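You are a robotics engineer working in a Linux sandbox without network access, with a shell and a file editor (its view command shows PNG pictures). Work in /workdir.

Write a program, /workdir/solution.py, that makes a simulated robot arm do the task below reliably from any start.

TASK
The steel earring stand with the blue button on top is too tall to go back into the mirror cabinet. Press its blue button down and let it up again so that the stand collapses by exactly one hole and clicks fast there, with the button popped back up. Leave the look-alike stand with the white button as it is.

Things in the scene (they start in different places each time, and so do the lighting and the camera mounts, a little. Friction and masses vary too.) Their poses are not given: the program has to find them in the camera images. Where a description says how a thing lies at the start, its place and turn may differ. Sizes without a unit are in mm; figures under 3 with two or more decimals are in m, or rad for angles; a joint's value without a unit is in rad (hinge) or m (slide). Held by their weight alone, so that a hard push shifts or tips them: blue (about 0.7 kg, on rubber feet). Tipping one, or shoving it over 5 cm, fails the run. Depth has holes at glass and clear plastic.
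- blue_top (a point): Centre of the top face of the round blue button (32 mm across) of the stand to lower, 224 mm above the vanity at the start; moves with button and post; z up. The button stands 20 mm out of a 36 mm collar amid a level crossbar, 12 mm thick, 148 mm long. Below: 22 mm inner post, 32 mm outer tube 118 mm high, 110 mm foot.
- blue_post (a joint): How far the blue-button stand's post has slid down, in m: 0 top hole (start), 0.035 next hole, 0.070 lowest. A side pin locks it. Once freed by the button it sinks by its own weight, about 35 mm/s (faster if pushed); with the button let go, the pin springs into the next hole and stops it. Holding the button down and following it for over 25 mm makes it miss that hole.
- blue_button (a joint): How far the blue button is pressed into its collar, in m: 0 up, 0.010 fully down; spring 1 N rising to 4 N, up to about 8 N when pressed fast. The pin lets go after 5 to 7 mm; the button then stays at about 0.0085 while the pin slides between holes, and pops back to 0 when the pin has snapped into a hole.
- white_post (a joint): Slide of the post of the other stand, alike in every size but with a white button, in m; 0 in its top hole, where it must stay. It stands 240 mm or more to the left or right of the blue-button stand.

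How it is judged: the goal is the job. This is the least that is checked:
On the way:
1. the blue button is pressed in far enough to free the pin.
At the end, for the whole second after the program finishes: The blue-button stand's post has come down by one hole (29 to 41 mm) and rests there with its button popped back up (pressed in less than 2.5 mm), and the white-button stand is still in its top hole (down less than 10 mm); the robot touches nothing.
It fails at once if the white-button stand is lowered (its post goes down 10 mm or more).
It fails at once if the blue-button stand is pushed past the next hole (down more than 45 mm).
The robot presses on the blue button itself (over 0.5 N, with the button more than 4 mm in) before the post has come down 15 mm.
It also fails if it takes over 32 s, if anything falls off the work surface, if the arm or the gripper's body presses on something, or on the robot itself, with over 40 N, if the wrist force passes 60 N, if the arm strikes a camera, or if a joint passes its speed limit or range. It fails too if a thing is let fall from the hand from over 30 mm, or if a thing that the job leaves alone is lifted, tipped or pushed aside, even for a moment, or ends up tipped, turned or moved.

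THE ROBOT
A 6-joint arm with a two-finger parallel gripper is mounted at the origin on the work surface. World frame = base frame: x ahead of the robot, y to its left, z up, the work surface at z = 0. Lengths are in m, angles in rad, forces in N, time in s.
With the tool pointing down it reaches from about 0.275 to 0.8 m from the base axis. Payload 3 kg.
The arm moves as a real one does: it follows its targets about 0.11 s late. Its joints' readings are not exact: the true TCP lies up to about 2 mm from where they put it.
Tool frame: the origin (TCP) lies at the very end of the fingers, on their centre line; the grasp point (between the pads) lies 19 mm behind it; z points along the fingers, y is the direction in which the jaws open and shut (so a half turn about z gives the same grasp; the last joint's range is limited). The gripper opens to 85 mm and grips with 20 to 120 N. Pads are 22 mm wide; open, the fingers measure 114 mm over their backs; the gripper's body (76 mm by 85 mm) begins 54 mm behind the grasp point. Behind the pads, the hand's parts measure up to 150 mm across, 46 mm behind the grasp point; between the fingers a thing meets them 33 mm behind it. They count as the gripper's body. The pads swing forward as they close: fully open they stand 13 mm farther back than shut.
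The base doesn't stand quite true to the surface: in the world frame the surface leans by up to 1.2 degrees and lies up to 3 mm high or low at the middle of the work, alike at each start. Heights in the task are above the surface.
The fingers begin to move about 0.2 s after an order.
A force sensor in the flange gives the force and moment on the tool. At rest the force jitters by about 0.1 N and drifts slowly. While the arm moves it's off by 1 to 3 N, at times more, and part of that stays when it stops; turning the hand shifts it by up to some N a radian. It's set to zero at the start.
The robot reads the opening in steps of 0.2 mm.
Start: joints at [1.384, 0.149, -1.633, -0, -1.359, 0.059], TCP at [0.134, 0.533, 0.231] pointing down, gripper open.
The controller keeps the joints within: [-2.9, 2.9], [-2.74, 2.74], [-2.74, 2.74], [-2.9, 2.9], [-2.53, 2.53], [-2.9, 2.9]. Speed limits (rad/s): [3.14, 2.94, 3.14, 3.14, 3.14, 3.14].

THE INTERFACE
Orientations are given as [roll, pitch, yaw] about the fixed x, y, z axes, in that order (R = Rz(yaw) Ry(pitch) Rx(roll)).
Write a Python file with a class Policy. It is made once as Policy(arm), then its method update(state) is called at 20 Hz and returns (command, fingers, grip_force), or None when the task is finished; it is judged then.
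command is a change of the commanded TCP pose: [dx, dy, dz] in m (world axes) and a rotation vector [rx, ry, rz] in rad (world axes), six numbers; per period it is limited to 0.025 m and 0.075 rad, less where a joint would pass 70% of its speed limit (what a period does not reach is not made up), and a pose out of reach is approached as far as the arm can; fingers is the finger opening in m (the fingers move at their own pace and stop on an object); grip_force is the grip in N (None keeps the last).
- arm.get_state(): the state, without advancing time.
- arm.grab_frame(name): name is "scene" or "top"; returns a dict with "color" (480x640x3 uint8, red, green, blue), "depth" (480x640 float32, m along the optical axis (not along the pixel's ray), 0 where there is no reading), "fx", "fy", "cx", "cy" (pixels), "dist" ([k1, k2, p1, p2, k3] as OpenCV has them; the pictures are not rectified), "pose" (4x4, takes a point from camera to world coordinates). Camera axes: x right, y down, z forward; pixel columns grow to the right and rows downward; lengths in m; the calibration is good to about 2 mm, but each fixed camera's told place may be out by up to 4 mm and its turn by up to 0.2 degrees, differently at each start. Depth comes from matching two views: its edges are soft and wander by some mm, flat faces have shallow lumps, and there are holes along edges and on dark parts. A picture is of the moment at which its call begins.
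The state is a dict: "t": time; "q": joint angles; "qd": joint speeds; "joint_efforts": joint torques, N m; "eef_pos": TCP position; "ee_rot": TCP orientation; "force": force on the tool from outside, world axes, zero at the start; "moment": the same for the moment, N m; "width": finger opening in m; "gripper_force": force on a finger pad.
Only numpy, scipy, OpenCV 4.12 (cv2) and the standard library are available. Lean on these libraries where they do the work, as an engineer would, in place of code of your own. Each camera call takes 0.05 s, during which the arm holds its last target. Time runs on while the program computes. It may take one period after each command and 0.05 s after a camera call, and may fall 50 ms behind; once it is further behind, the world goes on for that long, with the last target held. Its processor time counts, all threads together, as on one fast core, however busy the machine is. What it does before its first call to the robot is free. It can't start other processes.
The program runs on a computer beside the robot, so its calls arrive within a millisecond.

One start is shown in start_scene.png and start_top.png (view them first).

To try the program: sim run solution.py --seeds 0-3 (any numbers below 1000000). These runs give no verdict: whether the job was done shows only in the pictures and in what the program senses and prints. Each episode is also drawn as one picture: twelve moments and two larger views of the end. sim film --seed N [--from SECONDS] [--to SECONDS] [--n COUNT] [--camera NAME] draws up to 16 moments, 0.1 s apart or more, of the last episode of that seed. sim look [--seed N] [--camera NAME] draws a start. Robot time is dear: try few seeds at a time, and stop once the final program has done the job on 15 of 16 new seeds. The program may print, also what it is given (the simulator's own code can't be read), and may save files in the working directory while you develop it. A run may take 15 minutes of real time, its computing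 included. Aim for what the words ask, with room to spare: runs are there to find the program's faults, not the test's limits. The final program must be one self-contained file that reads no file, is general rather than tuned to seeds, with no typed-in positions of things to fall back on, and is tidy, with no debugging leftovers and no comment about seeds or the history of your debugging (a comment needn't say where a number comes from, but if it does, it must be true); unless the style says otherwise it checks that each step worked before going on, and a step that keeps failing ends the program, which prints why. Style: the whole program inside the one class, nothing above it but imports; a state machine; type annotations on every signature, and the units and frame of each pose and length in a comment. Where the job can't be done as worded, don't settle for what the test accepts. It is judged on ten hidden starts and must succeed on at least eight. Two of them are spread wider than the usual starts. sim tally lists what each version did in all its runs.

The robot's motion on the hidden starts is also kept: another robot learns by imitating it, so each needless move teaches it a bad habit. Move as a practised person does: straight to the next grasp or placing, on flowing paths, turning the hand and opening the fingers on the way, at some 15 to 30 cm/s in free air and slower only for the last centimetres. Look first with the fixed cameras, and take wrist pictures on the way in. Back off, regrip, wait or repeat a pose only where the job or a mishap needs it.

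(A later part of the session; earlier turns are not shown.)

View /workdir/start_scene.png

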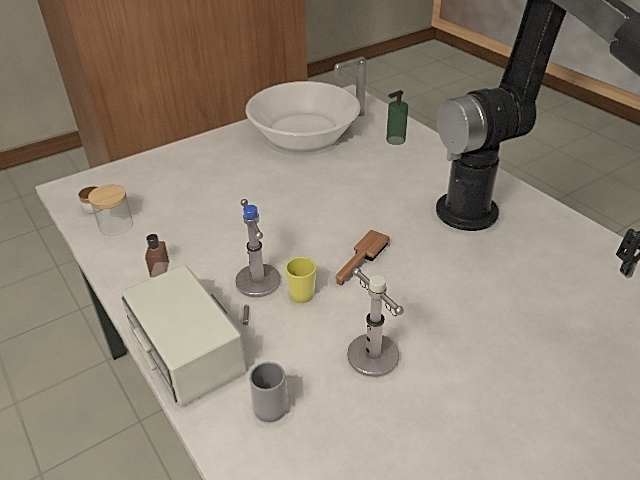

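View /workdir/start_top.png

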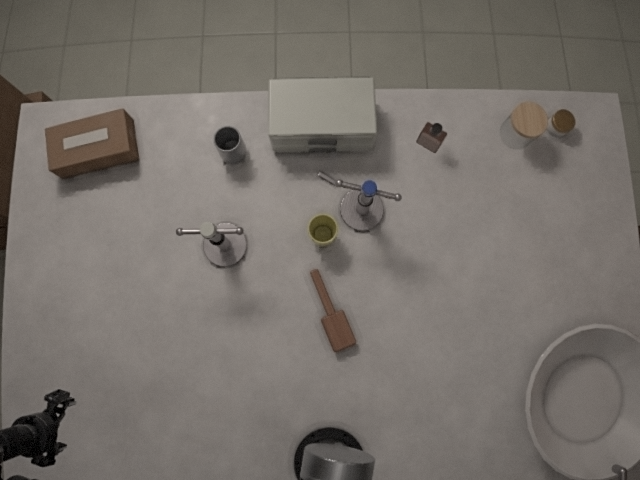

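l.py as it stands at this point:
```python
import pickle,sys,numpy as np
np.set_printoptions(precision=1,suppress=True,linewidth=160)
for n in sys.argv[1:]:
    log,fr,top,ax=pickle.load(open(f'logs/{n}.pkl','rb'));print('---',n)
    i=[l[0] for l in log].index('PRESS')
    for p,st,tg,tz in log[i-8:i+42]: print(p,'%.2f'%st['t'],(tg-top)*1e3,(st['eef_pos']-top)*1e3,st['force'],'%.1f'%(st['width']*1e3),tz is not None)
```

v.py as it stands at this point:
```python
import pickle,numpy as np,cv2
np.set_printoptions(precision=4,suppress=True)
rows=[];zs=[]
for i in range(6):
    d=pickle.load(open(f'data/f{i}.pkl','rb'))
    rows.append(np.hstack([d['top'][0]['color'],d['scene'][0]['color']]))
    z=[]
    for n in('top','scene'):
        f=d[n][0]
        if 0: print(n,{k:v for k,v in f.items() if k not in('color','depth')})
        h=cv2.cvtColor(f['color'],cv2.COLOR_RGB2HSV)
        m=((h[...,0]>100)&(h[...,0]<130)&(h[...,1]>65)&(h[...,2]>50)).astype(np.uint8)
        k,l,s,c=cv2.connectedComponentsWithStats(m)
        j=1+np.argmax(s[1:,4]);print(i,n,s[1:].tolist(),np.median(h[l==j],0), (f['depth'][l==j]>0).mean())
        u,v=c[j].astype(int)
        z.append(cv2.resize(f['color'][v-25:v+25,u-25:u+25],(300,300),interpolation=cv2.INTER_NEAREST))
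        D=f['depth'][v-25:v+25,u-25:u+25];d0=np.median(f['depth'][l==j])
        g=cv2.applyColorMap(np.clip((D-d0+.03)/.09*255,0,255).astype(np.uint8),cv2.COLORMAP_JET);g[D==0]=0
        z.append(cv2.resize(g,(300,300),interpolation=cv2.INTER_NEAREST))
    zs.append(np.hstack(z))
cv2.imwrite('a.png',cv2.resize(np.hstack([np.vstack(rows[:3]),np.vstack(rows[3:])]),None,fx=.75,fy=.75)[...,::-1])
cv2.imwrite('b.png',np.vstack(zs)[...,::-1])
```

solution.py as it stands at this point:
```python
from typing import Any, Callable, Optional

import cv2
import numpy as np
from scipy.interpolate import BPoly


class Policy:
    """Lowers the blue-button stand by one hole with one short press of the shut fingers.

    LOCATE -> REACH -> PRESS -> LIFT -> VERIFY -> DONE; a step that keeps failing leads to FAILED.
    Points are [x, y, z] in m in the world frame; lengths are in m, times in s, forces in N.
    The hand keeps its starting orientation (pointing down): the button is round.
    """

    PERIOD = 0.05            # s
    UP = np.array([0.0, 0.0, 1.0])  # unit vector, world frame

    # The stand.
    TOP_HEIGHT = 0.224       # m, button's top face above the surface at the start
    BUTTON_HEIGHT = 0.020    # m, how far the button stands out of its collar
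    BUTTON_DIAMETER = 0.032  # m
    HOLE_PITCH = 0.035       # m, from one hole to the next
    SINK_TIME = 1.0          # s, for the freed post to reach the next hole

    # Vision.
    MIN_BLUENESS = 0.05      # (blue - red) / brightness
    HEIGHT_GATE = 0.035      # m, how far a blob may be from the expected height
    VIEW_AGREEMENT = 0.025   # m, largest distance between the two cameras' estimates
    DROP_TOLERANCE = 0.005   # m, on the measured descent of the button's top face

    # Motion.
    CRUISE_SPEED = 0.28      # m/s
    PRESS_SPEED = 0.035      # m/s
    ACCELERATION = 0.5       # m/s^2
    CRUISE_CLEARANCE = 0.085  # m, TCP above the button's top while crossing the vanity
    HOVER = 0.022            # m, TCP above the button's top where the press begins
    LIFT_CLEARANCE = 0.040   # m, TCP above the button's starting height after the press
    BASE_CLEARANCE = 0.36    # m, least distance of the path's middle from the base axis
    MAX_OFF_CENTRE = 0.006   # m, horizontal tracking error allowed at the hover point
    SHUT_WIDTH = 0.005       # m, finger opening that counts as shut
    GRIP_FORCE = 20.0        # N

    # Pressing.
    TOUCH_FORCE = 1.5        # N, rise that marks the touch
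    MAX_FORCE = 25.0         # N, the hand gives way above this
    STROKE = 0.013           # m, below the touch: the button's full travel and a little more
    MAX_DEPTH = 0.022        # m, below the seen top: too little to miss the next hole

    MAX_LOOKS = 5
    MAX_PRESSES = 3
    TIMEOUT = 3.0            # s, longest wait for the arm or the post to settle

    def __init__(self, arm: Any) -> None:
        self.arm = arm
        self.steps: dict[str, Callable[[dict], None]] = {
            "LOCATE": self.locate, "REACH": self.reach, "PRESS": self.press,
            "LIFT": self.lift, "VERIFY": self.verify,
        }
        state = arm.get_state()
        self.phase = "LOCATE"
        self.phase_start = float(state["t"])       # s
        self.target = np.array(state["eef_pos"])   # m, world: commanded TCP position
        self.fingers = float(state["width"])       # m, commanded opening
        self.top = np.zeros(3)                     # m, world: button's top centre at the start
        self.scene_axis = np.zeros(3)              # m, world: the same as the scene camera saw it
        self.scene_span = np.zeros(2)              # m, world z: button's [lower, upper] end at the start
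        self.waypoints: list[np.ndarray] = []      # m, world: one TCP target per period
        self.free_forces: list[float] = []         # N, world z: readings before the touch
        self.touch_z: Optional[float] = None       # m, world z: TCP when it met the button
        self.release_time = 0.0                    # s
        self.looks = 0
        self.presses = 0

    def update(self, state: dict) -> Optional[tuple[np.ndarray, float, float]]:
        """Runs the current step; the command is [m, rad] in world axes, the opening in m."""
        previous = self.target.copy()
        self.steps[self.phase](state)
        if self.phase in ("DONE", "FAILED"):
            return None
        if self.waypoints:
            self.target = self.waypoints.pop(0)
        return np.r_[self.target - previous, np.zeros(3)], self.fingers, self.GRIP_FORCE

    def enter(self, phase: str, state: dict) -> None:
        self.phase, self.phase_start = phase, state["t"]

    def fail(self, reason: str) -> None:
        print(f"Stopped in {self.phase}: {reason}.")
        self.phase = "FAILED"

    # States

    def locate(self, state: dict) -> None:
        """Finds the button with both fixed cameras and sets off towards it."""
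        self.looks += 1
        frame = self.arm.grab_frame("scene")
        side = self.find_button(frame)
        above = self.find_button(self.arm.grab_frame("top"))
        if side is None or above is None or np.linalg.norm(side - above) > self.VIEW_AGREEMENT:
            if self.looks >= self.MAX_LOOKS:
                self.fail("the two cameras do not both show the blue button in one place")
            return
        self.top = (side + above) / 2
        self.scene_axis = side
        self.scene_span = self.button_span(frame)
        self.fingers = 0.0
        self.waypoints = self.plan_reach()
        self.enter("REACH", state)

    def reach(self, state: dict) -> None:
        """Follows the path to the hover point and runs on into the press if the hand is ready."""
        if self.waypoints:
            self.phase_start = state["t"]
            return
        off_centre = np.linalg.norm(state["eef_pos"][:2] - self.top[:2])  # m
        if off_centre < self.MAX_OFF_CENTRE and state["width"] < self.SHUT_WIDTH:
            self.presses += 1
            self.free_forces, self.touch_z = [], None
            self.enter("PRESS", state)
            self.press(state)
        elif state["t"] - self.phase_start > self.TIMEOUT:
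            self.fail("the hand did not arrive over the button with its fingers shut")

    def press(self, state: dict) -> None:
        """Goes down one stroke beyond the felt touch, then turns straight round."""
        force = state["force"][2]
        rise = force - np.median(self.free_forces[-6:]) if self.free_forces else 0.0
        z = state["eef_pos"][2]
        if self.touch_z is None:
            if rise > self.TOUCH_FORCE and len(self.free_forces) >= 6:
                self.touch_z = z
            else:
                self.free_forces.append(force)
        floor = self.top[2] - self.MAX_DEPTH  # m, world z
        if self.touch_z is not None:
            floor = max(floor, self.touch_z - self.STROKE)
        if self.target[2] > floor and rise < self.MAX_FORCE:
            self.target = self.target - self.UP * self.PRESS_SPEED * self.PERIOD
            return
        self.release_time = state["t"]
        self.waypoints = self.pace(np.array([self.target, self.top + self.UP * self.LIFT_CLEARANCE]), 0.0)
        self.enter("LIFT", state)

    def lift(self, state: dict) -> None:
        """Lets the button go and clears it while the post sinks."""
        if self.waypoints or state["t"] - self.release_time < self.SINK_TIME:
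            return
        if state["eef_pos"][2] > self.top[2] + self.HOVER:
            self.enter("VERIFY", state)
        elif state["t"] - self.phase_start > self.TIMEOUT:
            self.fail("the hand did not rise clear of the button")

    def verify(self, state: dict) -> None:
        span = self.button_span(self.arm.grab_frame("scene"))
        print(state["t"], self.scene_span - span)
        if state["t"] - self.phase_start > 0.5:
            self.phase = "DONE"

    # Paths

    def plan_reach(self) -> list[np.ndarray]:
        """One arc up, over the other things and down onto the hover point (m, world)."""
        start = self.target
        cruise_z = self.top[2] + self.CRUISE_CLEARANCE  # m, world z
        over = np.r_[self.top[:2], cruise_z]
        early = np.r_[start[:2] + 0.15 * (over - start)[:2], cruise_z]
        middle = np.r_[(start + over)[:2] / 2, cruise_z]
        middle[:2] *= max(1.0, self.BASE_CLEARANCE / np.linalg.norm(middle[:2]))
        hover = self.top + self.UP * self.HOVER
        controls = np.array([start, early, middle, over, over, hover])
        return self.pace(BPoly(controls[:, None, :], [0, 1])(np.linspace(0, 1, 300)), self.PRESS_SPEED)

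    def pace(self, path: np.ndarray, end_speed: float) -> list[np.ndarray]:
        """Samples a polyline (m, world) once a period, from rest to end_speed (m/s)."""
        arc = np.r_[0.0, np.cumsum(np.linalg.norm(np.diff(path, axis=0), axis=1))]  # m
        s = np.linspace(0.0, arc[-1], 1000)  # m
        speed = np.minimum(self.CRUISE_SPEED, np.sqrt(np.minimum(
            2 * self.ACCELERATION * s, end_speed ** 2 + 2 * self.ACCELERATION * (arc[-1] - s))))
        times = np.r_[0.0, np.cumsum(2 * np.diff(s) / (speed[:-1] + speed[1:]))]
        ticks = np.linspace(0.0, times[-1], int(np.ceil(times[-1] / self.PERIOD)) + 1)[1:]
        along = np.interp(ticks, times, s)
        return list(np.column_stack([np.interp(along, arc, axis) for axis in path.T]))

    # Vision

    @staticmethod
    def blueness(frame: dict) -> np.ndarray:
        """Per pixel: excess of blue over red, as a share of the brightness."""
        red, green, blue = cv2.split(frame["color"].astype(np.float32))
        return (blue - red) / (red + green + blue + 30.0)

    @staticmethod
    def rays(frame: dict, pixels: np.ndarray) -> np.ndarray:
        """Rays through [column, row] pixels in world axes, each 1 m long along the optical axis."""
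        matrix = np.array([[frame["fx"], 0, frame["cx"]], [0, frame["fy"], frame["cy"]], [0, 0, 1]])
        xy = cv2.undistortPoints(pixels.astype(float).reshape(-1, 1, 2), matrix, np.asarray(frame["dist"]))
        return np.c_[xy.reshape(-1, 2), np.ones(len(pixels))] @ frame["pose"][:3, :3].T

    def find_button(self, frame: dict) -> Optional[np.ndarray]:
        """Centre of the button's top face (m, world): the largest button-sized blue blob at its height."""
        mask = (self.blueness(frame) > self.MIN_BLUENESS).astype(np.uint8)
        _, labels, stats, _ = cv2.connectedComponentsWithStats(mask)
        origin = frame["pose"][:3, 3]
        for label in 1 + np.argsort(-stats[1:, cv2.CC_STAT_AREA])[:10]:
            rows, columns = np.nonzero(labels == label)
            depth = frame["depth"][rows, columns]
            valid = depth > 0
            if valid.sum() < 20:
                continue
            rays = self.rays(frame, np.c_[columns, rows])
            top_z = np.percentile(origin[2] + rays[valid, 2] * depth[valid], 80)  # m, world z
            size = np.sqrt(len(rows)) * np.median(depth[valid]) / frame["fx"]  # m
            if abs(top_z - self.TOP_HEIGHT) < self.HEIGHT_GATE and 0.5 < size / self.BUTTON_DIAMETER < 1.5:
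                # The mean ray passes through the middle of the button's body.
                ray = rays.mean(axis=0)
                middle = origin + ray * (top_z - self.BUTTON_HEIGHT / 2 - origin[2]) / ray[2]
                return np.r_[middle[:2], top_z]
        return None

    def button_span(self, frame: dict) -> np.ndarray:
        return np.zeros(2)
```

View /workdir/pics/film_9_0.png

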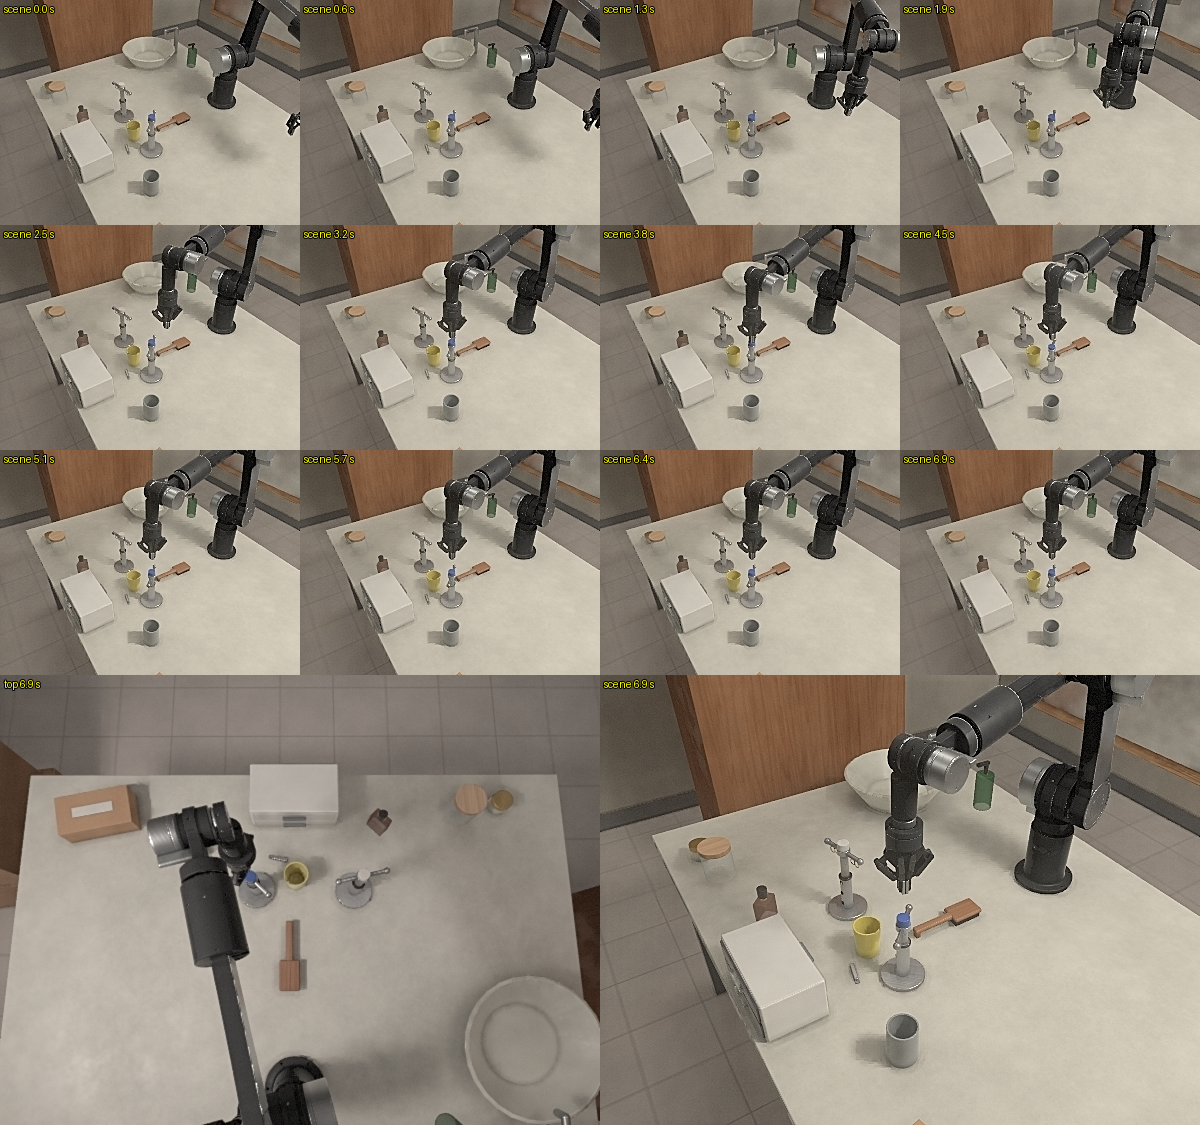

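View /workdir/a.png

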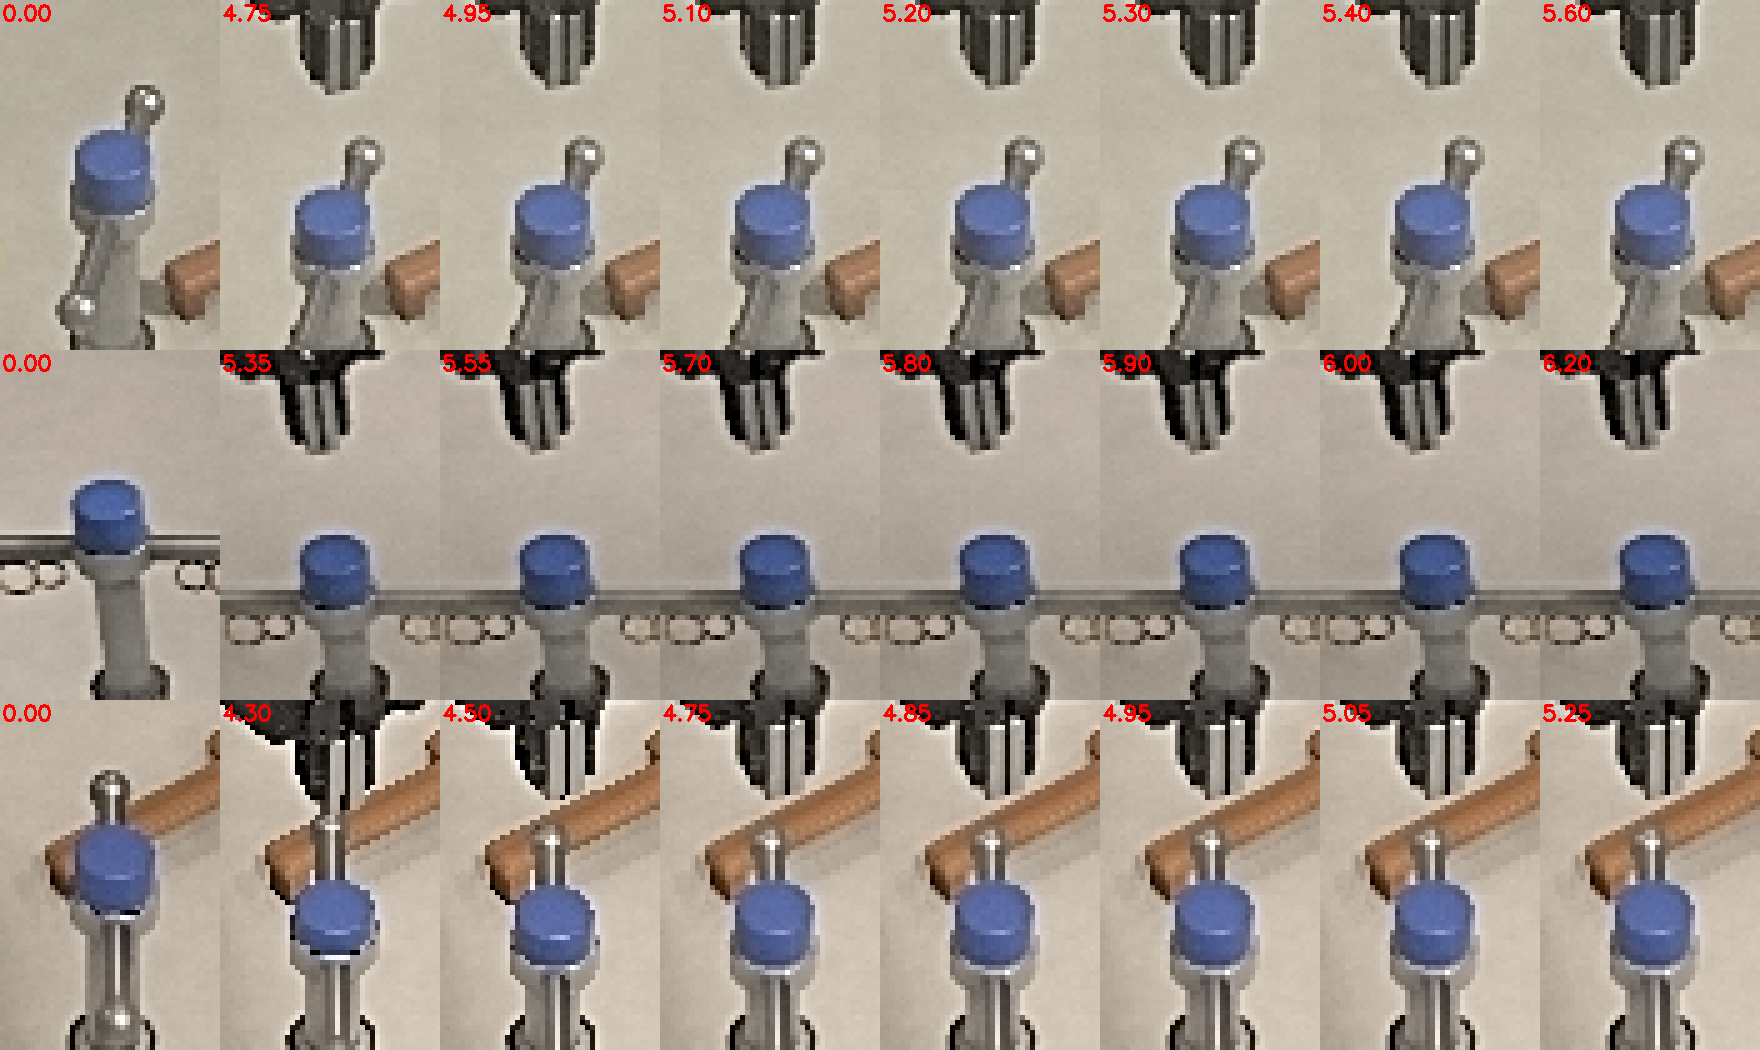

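```bash
cd /workdir; python3 - <<'E'
s=open('solution.py').read()
def rep(a,b):
    global s
    assert s.count(a)==1,a
    s=s.replace(a,b)
rep("from scipy.interpolate import BPoly\n","from scipy.interpolate import BPoly\nfrom scipy.ndimage import label, map_coordinates\n")
rep("""    MIN_BLUENESS = 0.05      # (blue - red) / brightness
""","""    MIN_BLUENESS = 0.08      # (blue - red) / brightness, above the picture's median
""")
rep("""    DROP_TOLERANCE = 0.005   # m, on the measured descent of the button's top face
""","""    DROP_TOLERANCE = 0.006   # m, on the post's measured descent
    POP_TOLERANCE = 0.004    # m, on the button's measured height above its collar
    REST_TIME = 0.25         # s, how long the stand must be seen clicked fast
""")
rep("    SINK_TIME = 1.0          # s, for the freed post to reach the next hole\n","")
rep("TOUCH_FORCE = 1.5 ","TOUCH_FORCE = 2.5 ")
rep("    MAX_FORCE =","    TOUCH_RANGE = 0.013      # m, above the seen top: a rise farther up is not a touch\n    MAX_FORCE =")
rep("MAX_DEPTH = 0.022 ","MAX_DEPTH = 0.019 ")
rep("""        self.scene_span = np.zeros(2)              # m, world z: button's [lower, upper] end at the start
""","""        self.scene_span: Optional[np.ndarray] = None  # m, world z: its [lower, upper] outline there
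""")
rep("        self.release_time = 0.0                    # s\n","        self.clicked_at: Optional[float] = None    # s, since when the stand is seen clicked fast\n")
a=s.index("        if side is None or above is None"); b=s.index("        self.fingers = 0.0\n")
s=s[:a]+'''        seen = [point for point in (side, above) if point is not None]
        agreed = len(seen) == 2 and np.linalg.norm(side - above) < self.VIEW_AGREEMENT
        if not agreed and self.looks < self.MAX_LOOKS:
            return
        if not agreed and len(seen) != 1:
            self.fail("the cameras show no blue button, or disagree on where it is")
            return
        self.top = np.mean(seen, axis=0)
        # The stand's known height is about as good a measure as either camera's.
        self.top[2] = np.mean([point[2] for point in seen] + [self.TOP_HEIGHT])
        self.scene_axis = self.top if side is None else side
        self.scene_span = self.button_span(frame)
'''+s[b:]
rep("if rise > self.TOUCH_FORCE and len(self.free_forces) >= 6:","if rise > self.TOUCH_FORCE and z < self.top[2] + self.TOUCH_RANGE:")
rep("self.free_forces[-6:]","self.free_forces[-8:]")
rep("        if self.touch_z is not None:\n            floor","        if self.touch_z is not None and self.presses == 1:\n            floor")
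rep('"""Goes down one stroke beyond the felt touch, then turns straight round."""','"""Goes one stroke beyond the felt touch (a repeat: to full depth), then turns round."""')
rep("        self.release_time = state[\"t\"]\n","")
rep("        if self.waypoints or state[\"t\"] - self.release_time < self.SINK_TIME:\n","        if self.waypoints:\n")
rep("""            self.enter("VERIFY", state)""","""            self.clicked_at = None
            self.enter("VERIFY", state)""")
a=s.index("    def verify("); b=s.index("    # Paths")
s=s[:a]+'''    def verify(self, state: dict) -> None:
        """Watches the stand click fast one hole down; presses again only if it has not moved."""
        waited = state["t"] - self.phase_start
        span = self.button_span(self.arm.grab_frame("scene"))
        if span is None or self.scene_span is None:
            if waited > self.TIMEOUT:
                self.fail("the scene camera does not show the button, so the result is unconfirmed")
            return
        # The blue's lower end is the collar's rim, which moves with the post alone.
        post_drop, top_drop = self.scene_span - span  # m
        pressed_in = top_drop - post_drop  # m
        reading = f"post down {post_drop * 1000:.1f} mm, button in {pressed_in * 1000:.1f} mm"
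        if abs(post_drop - self.HOLE_PITCH) < self.DROP_TOLERANCE and pressed_in < self.POP_TOLERANCE:
            if self.clicked_at is None:
                self.clicked_at = state["t"]
            if state["t"] - self.clicked_at >= self.REST_TIME:
                print(f"Stand lowered by one hole: {reading}.")
                self.enter("DONE", state)
            return
        self.clicked_at = None
        unmoved = max(post_drop, top_drop) < self.DROP_TOLERANCE
        if unmoved and self.presses < self.MAX_PRESSES:
            hover = self.top + self.UP * self.HOVER
            self.waypoints = self.pace(np.array([self.target, hover]), self.PRESS_SPEED)
            self.enter("REACH", state)
        elif unmoved or waited > self.TIMEOUT:
            self.fail(f"the stand has not clicked into the next hole ({reading})")

'''+s[b:]
rep('''as a share of the brightness."""''','''as a share of the brightness, less the light's own tint."""''')
rep("        return (blue - red) / (red + green + blue + 30.0)\n","        share = (blue - red) / (red + green + blue + 30.0)\n        return share - np.median(share[::8, ::8])\n")
rep('''    @staticmethod
    def rays(frame: dict, pixels: np.ndarray)''','''    @staticmethod
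    def intrinsics(frame: dict) -> tuple[np.ndarray, np.ndarray]:
        """Camera matrix (pixels) and distortion coefficients, as OpenCV takes them."""
        matrix = np.array([[frame["fx"], 0, frame["cx"]], [0, frame["fy"], frame["cy"]], [0, 0, 1]])
        return matrix, np.asarray(frame["dist"], dtype=float)

    def rays(self, frame: dict, pixels: np.ndarray)''')
rep('''        matrix = np.array([[frame["fx"], 0, frame["cx"]], [0, frame["fy"], frame["cy"]], [0, 0, 1]])
        xy = cv2.undistortPoints(pixels.astype(float).reshape(-1, 1, 2), matrix, np.asarray(frame["dist"]))''','''        xy = cv2.undistortPoints(pixels.astype(float).reshape(-1, 1, 2), *self.intrinsics(frame))''')
rep("for label in 1 +","for index in 1 +"); rep("labels == label","labels == index")
a=s.index("    def button_span(")
s=s[:a]+'''    def button_span(self, frame: dict) -> Optional[np.ndarray]:
        """World z (m) of the [lower, upper] end of the blue seen along the stand's axis."""
        offsets = np.arange(-0.11, 0.04, 0.00025)  # m, world z, from the button's top at the start
        axis = self.scene_axis + offsets[:, None] * self.UP  # m, world
        in_camera = (axis - frame["pose"][:3, 3]) @ frame["pose"][:3, :3]  # m, camera frame
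        pixels, _ = cv2.projectPoints(in_camera, np.zeros(3), np.zeros(3), *self.intrinsics(frame))
        smooth = cv2.blur(self.blueness(frame), (5, 1))
        profile = map_coordinates(smooth, pixels.reshape(-1, 2).T[::-1], order=1)
        runs, count = label(profile > self.MIN_BLUENESS)
        if count == 0:
            return None
        longest = runs == 1 + np.argmax(np.bincount(runs)[1:])
        return axis[longest, 2][[0, -1]]
'''
open('solution.py','w').write(s)
E
cat > s.py <<'E'
import pickle,sys,numpy as np,time
from solution import Policy as P
np.set_printoptions(precision=1,suppress=True)
p=P.__new__(P)
for n in sys.argv[1:]:
    log,fr,top,ax=pickle.load(open(f'logs/{n}.pkl','rb'))
    fr=[x for x in fr if x[1]=='scene'];t=time.time();p.scene_axis=p.find_button(fr[0][2]);s0=p.button_span(fr[0][2]);t=time.time()-t
    print(n,'%.3f'%t,s0*1e3,*['%.2f%s'%(t,(s0-p.button_span(f))*1e3) for t,_,f in fr[1:]])
for i in range(6):
    d=pickle.load(open(f'data/f{i}.pkl','rb'));print(*[p.find_button(d[n][0])*1e3 for n in('top','scene')])
    p.scene_axis=p.find_button(d['scene'][0]);print('    ',*[p.button_span(f)*1e3 for f in d['scene']])
E
python3 s.py 0 1 2
```

```text
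0 0.014 [188.9 234.9] 4.75[31.  31.5] 4.95[30.  29.5] 5.10[30.  29.5] 5.20[30.  29.5] 5.30[30.  29.5] 5.40[30.  29.5] 5.50[30.  29.5] 5.60[30.  29.5]
1 0.010 [183.  225.8] 5.35[30.8 30. ] 5.55[30.8 30. ] 5.70[30.8 30. ] 5.80[30.8 30. ] 5.90[30.8 30. ] 6.00[30.8 30. ] 6.10[30.8 30. ] 6.20[30.8 30. ]
2 0.007 [178.8 228.5] 4.30[22.5 28.3] 4.50[29.8 31.3] 4.75[29.5 28.8] 4.85[29.5 28.8] 4.95[29.5 28.8] 5.05[29.5 28.8] 5.15[29.5 28.8] 5.25[29.5 28.8]
[ 654.2 -159.4  214.1] [ 652.9 -168.7  213.1]
     [181.9 224.6] [181.9 224.6]
[ 575.2 -277.3  223.7] [ 574.7 -279.   219.4]
     [189.1 229.1] [189.1 229.1]
[587.7 202.  221.4] [577.4 200.3 211.3]
     [176.1 225.8] [176.1 225.8]
[571.  117.  223.4] [561.6 116.  224. ]
     [190.5 236.5] [190.3 236.5]
[662.2 194.9 222.6] [662.6 196.1 223.9]
     [192.4 234.2] [192.4 234.2]
[ 429.5 -259.2  222.4] [ 428.2 -270.2  218.7]
     [185.4 229.7] [185.4 229.4]
```

```bash
cd /workdir; cat > s2.py <<'E'
import pickle,sys,numpy as np,cv2
from solution import Policy as P
np.set_printoptions(precision=1,suppress=True)
p=P.__new__(P);p.HEIGHT_GATE=.1
for n in sys.argv[1:]:
    log,fr,top,ax=pickle.load(open(f'logs/{n}.pkl','rb'))
    fr=[x for x in fr if x[1]=='scene']
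    print(n)
    for t,_,f in fr:
        b=p.blueness(f);v,u=np.nonzero(b>.1);r=p.rays(f,np.c_[u,v]).mean(0);o=f['pose'][:3,3]
        print(t,p.find_button(f)*1e3,'uv %.2f %.2f'%(u.mean(),v.mean()),len(u),'z on axis %.1f'%(1e3*(o[2]+r[2]*np.linalg.norm(top[:2]-o[:2])/np.linalg.norm(r[:2]))),o*1e3)
E
python3 s2.py 0 1 2; sim film --seed 1 --from 4.3 --to 7.5 --n 16
```

```text
0
0.0 [560.9 114.6 222.4] uv 323.45 247.44 198 z on axis 216.5 [1053.4  890.9 1020.6]
4.75 [561.3 116.  192.8] uv 323.54 258.55 180 z on axis 185.9 [1053.4  890.9 1020.6]
4.95 [561.9 117.  195.4] uv 323.52 258.09 187 z on axis 187.2 [1053.4  890.9 1020.6]
5.1 [561.1 115.8 194.1] uv 323.52 258.09 187 z on axis 187.2 [1053.4  890.9 1020.6]
5.2 [560.7 115.1 193.5] uv 323.52 258.09 187 z on axis 187.2 [1053.4  890.9 1020.6]
5.3 [560.4 114.7 193. ] uv 323.52 258.09 187 z on axis 187.2 [1053.4  890.9 1020.6]
5.4 [561.2 116.1 194.4] uv 323.52 258.09 187 z on axis 187.2 [1053.4  890.9 1020.6]
5.5 [559.9 113.8 192.2] uv 323.54 258.06 186 z on axis 187.2 [1053.4  890.9 1020.6]
5.6 [560.7 115.2 193.8] uv 323.52 258.09 187 z on axis 187.2 [1053.4  890.9 1020.6]
1
0.0 [ 653.5 -167.2  214.3] uv 219.20 192.05 191 z on axis 207.0 [1055.6  868.7  984.2]
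5.35 [ 654.9 -163.8  186.7] uv 220.60 202.93 176 z on axis 176.9 [1055.6  868.7  984.2]
5.55 [ 655.  -163.9  186.6] uv 220.63 202.96 179 z on axis 176.8 [1055.6  868.7  984.2]
5.7 [ 655.3 -163.3  187.2] uv 220.66 202.94 180 z on axis 176.8 [1055.6  868.7  984.2]
5.8 [ 655.6 -162.7  187.8] uv 220.66 202.94 180 z on axis 176.8 [1055.6  868.7  984.2]
5.9 [ 656.4 -160.3  189.6] uv 220.69 202.91 179 z on axis 176.9 [1055.6  868.7  984.2]
6.0 [ 655.6 -162.4  187.9] uv 220.63 202.96 179 z on axis 176.8 [1055.6  868.7  984.2]
6.1 [ 655.7 -161.9  188.2] uv 220.63 202.96 179 z on axis 176.8 [1055.6  868.7  984.2]
6.2 [ 655.5 -162.5  187.9] uv 220.66 202.94 180 z on axis 176.8 [1055.6  868.7  984.2]
2
0.0 [579.2 202.5 214. ] uv 351.55 276.55 227 z on axis 206.0 [1073.5  895.4 1008.4]
4.3 [579.3 202.3 188.3] uv 351.38 285.95 195 z on axis 180.5 [1073.5  895.4 1008.4]
4.5 [579.9 203.2 184.4] uv 351.32 287.68 211 z on axis 175.7 [1073.5  895.4 1008.4]
4.75 [580.7 204.3 186.8] uv 351.28 287.17 220 z on axis 177.1 [1073.5  895.4 1008.4]
4.85 [580.8 204.4 187. ] uv 351.21 287.28 221 z on axis 176.8 [1073.5  895.4 1008.4]
4.95 [580.2 203.6 186. ] uv 351.21 287.20 219 z on axis 177.0 [1073.5  895.4 1008.4]
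5.05 [580.7 204.3 186.9] uv 351.21 287.20 219 z on axis 177.0 [1073.5  895.4 1008.4]
5.15 [580.6 204.2 186.9] uv 351.25 287.15 219 z on axis 177.2 [1073.5  895.4 1008.4]
5.25 [581.3 205.3 188.2] uv 351.24 287.22 220 z on axis 177.0 [1073.5  895.4 1008.4]
picture: /workdir/pics/part_0_1.png
```

View /workdir/pics/part_0_1.png

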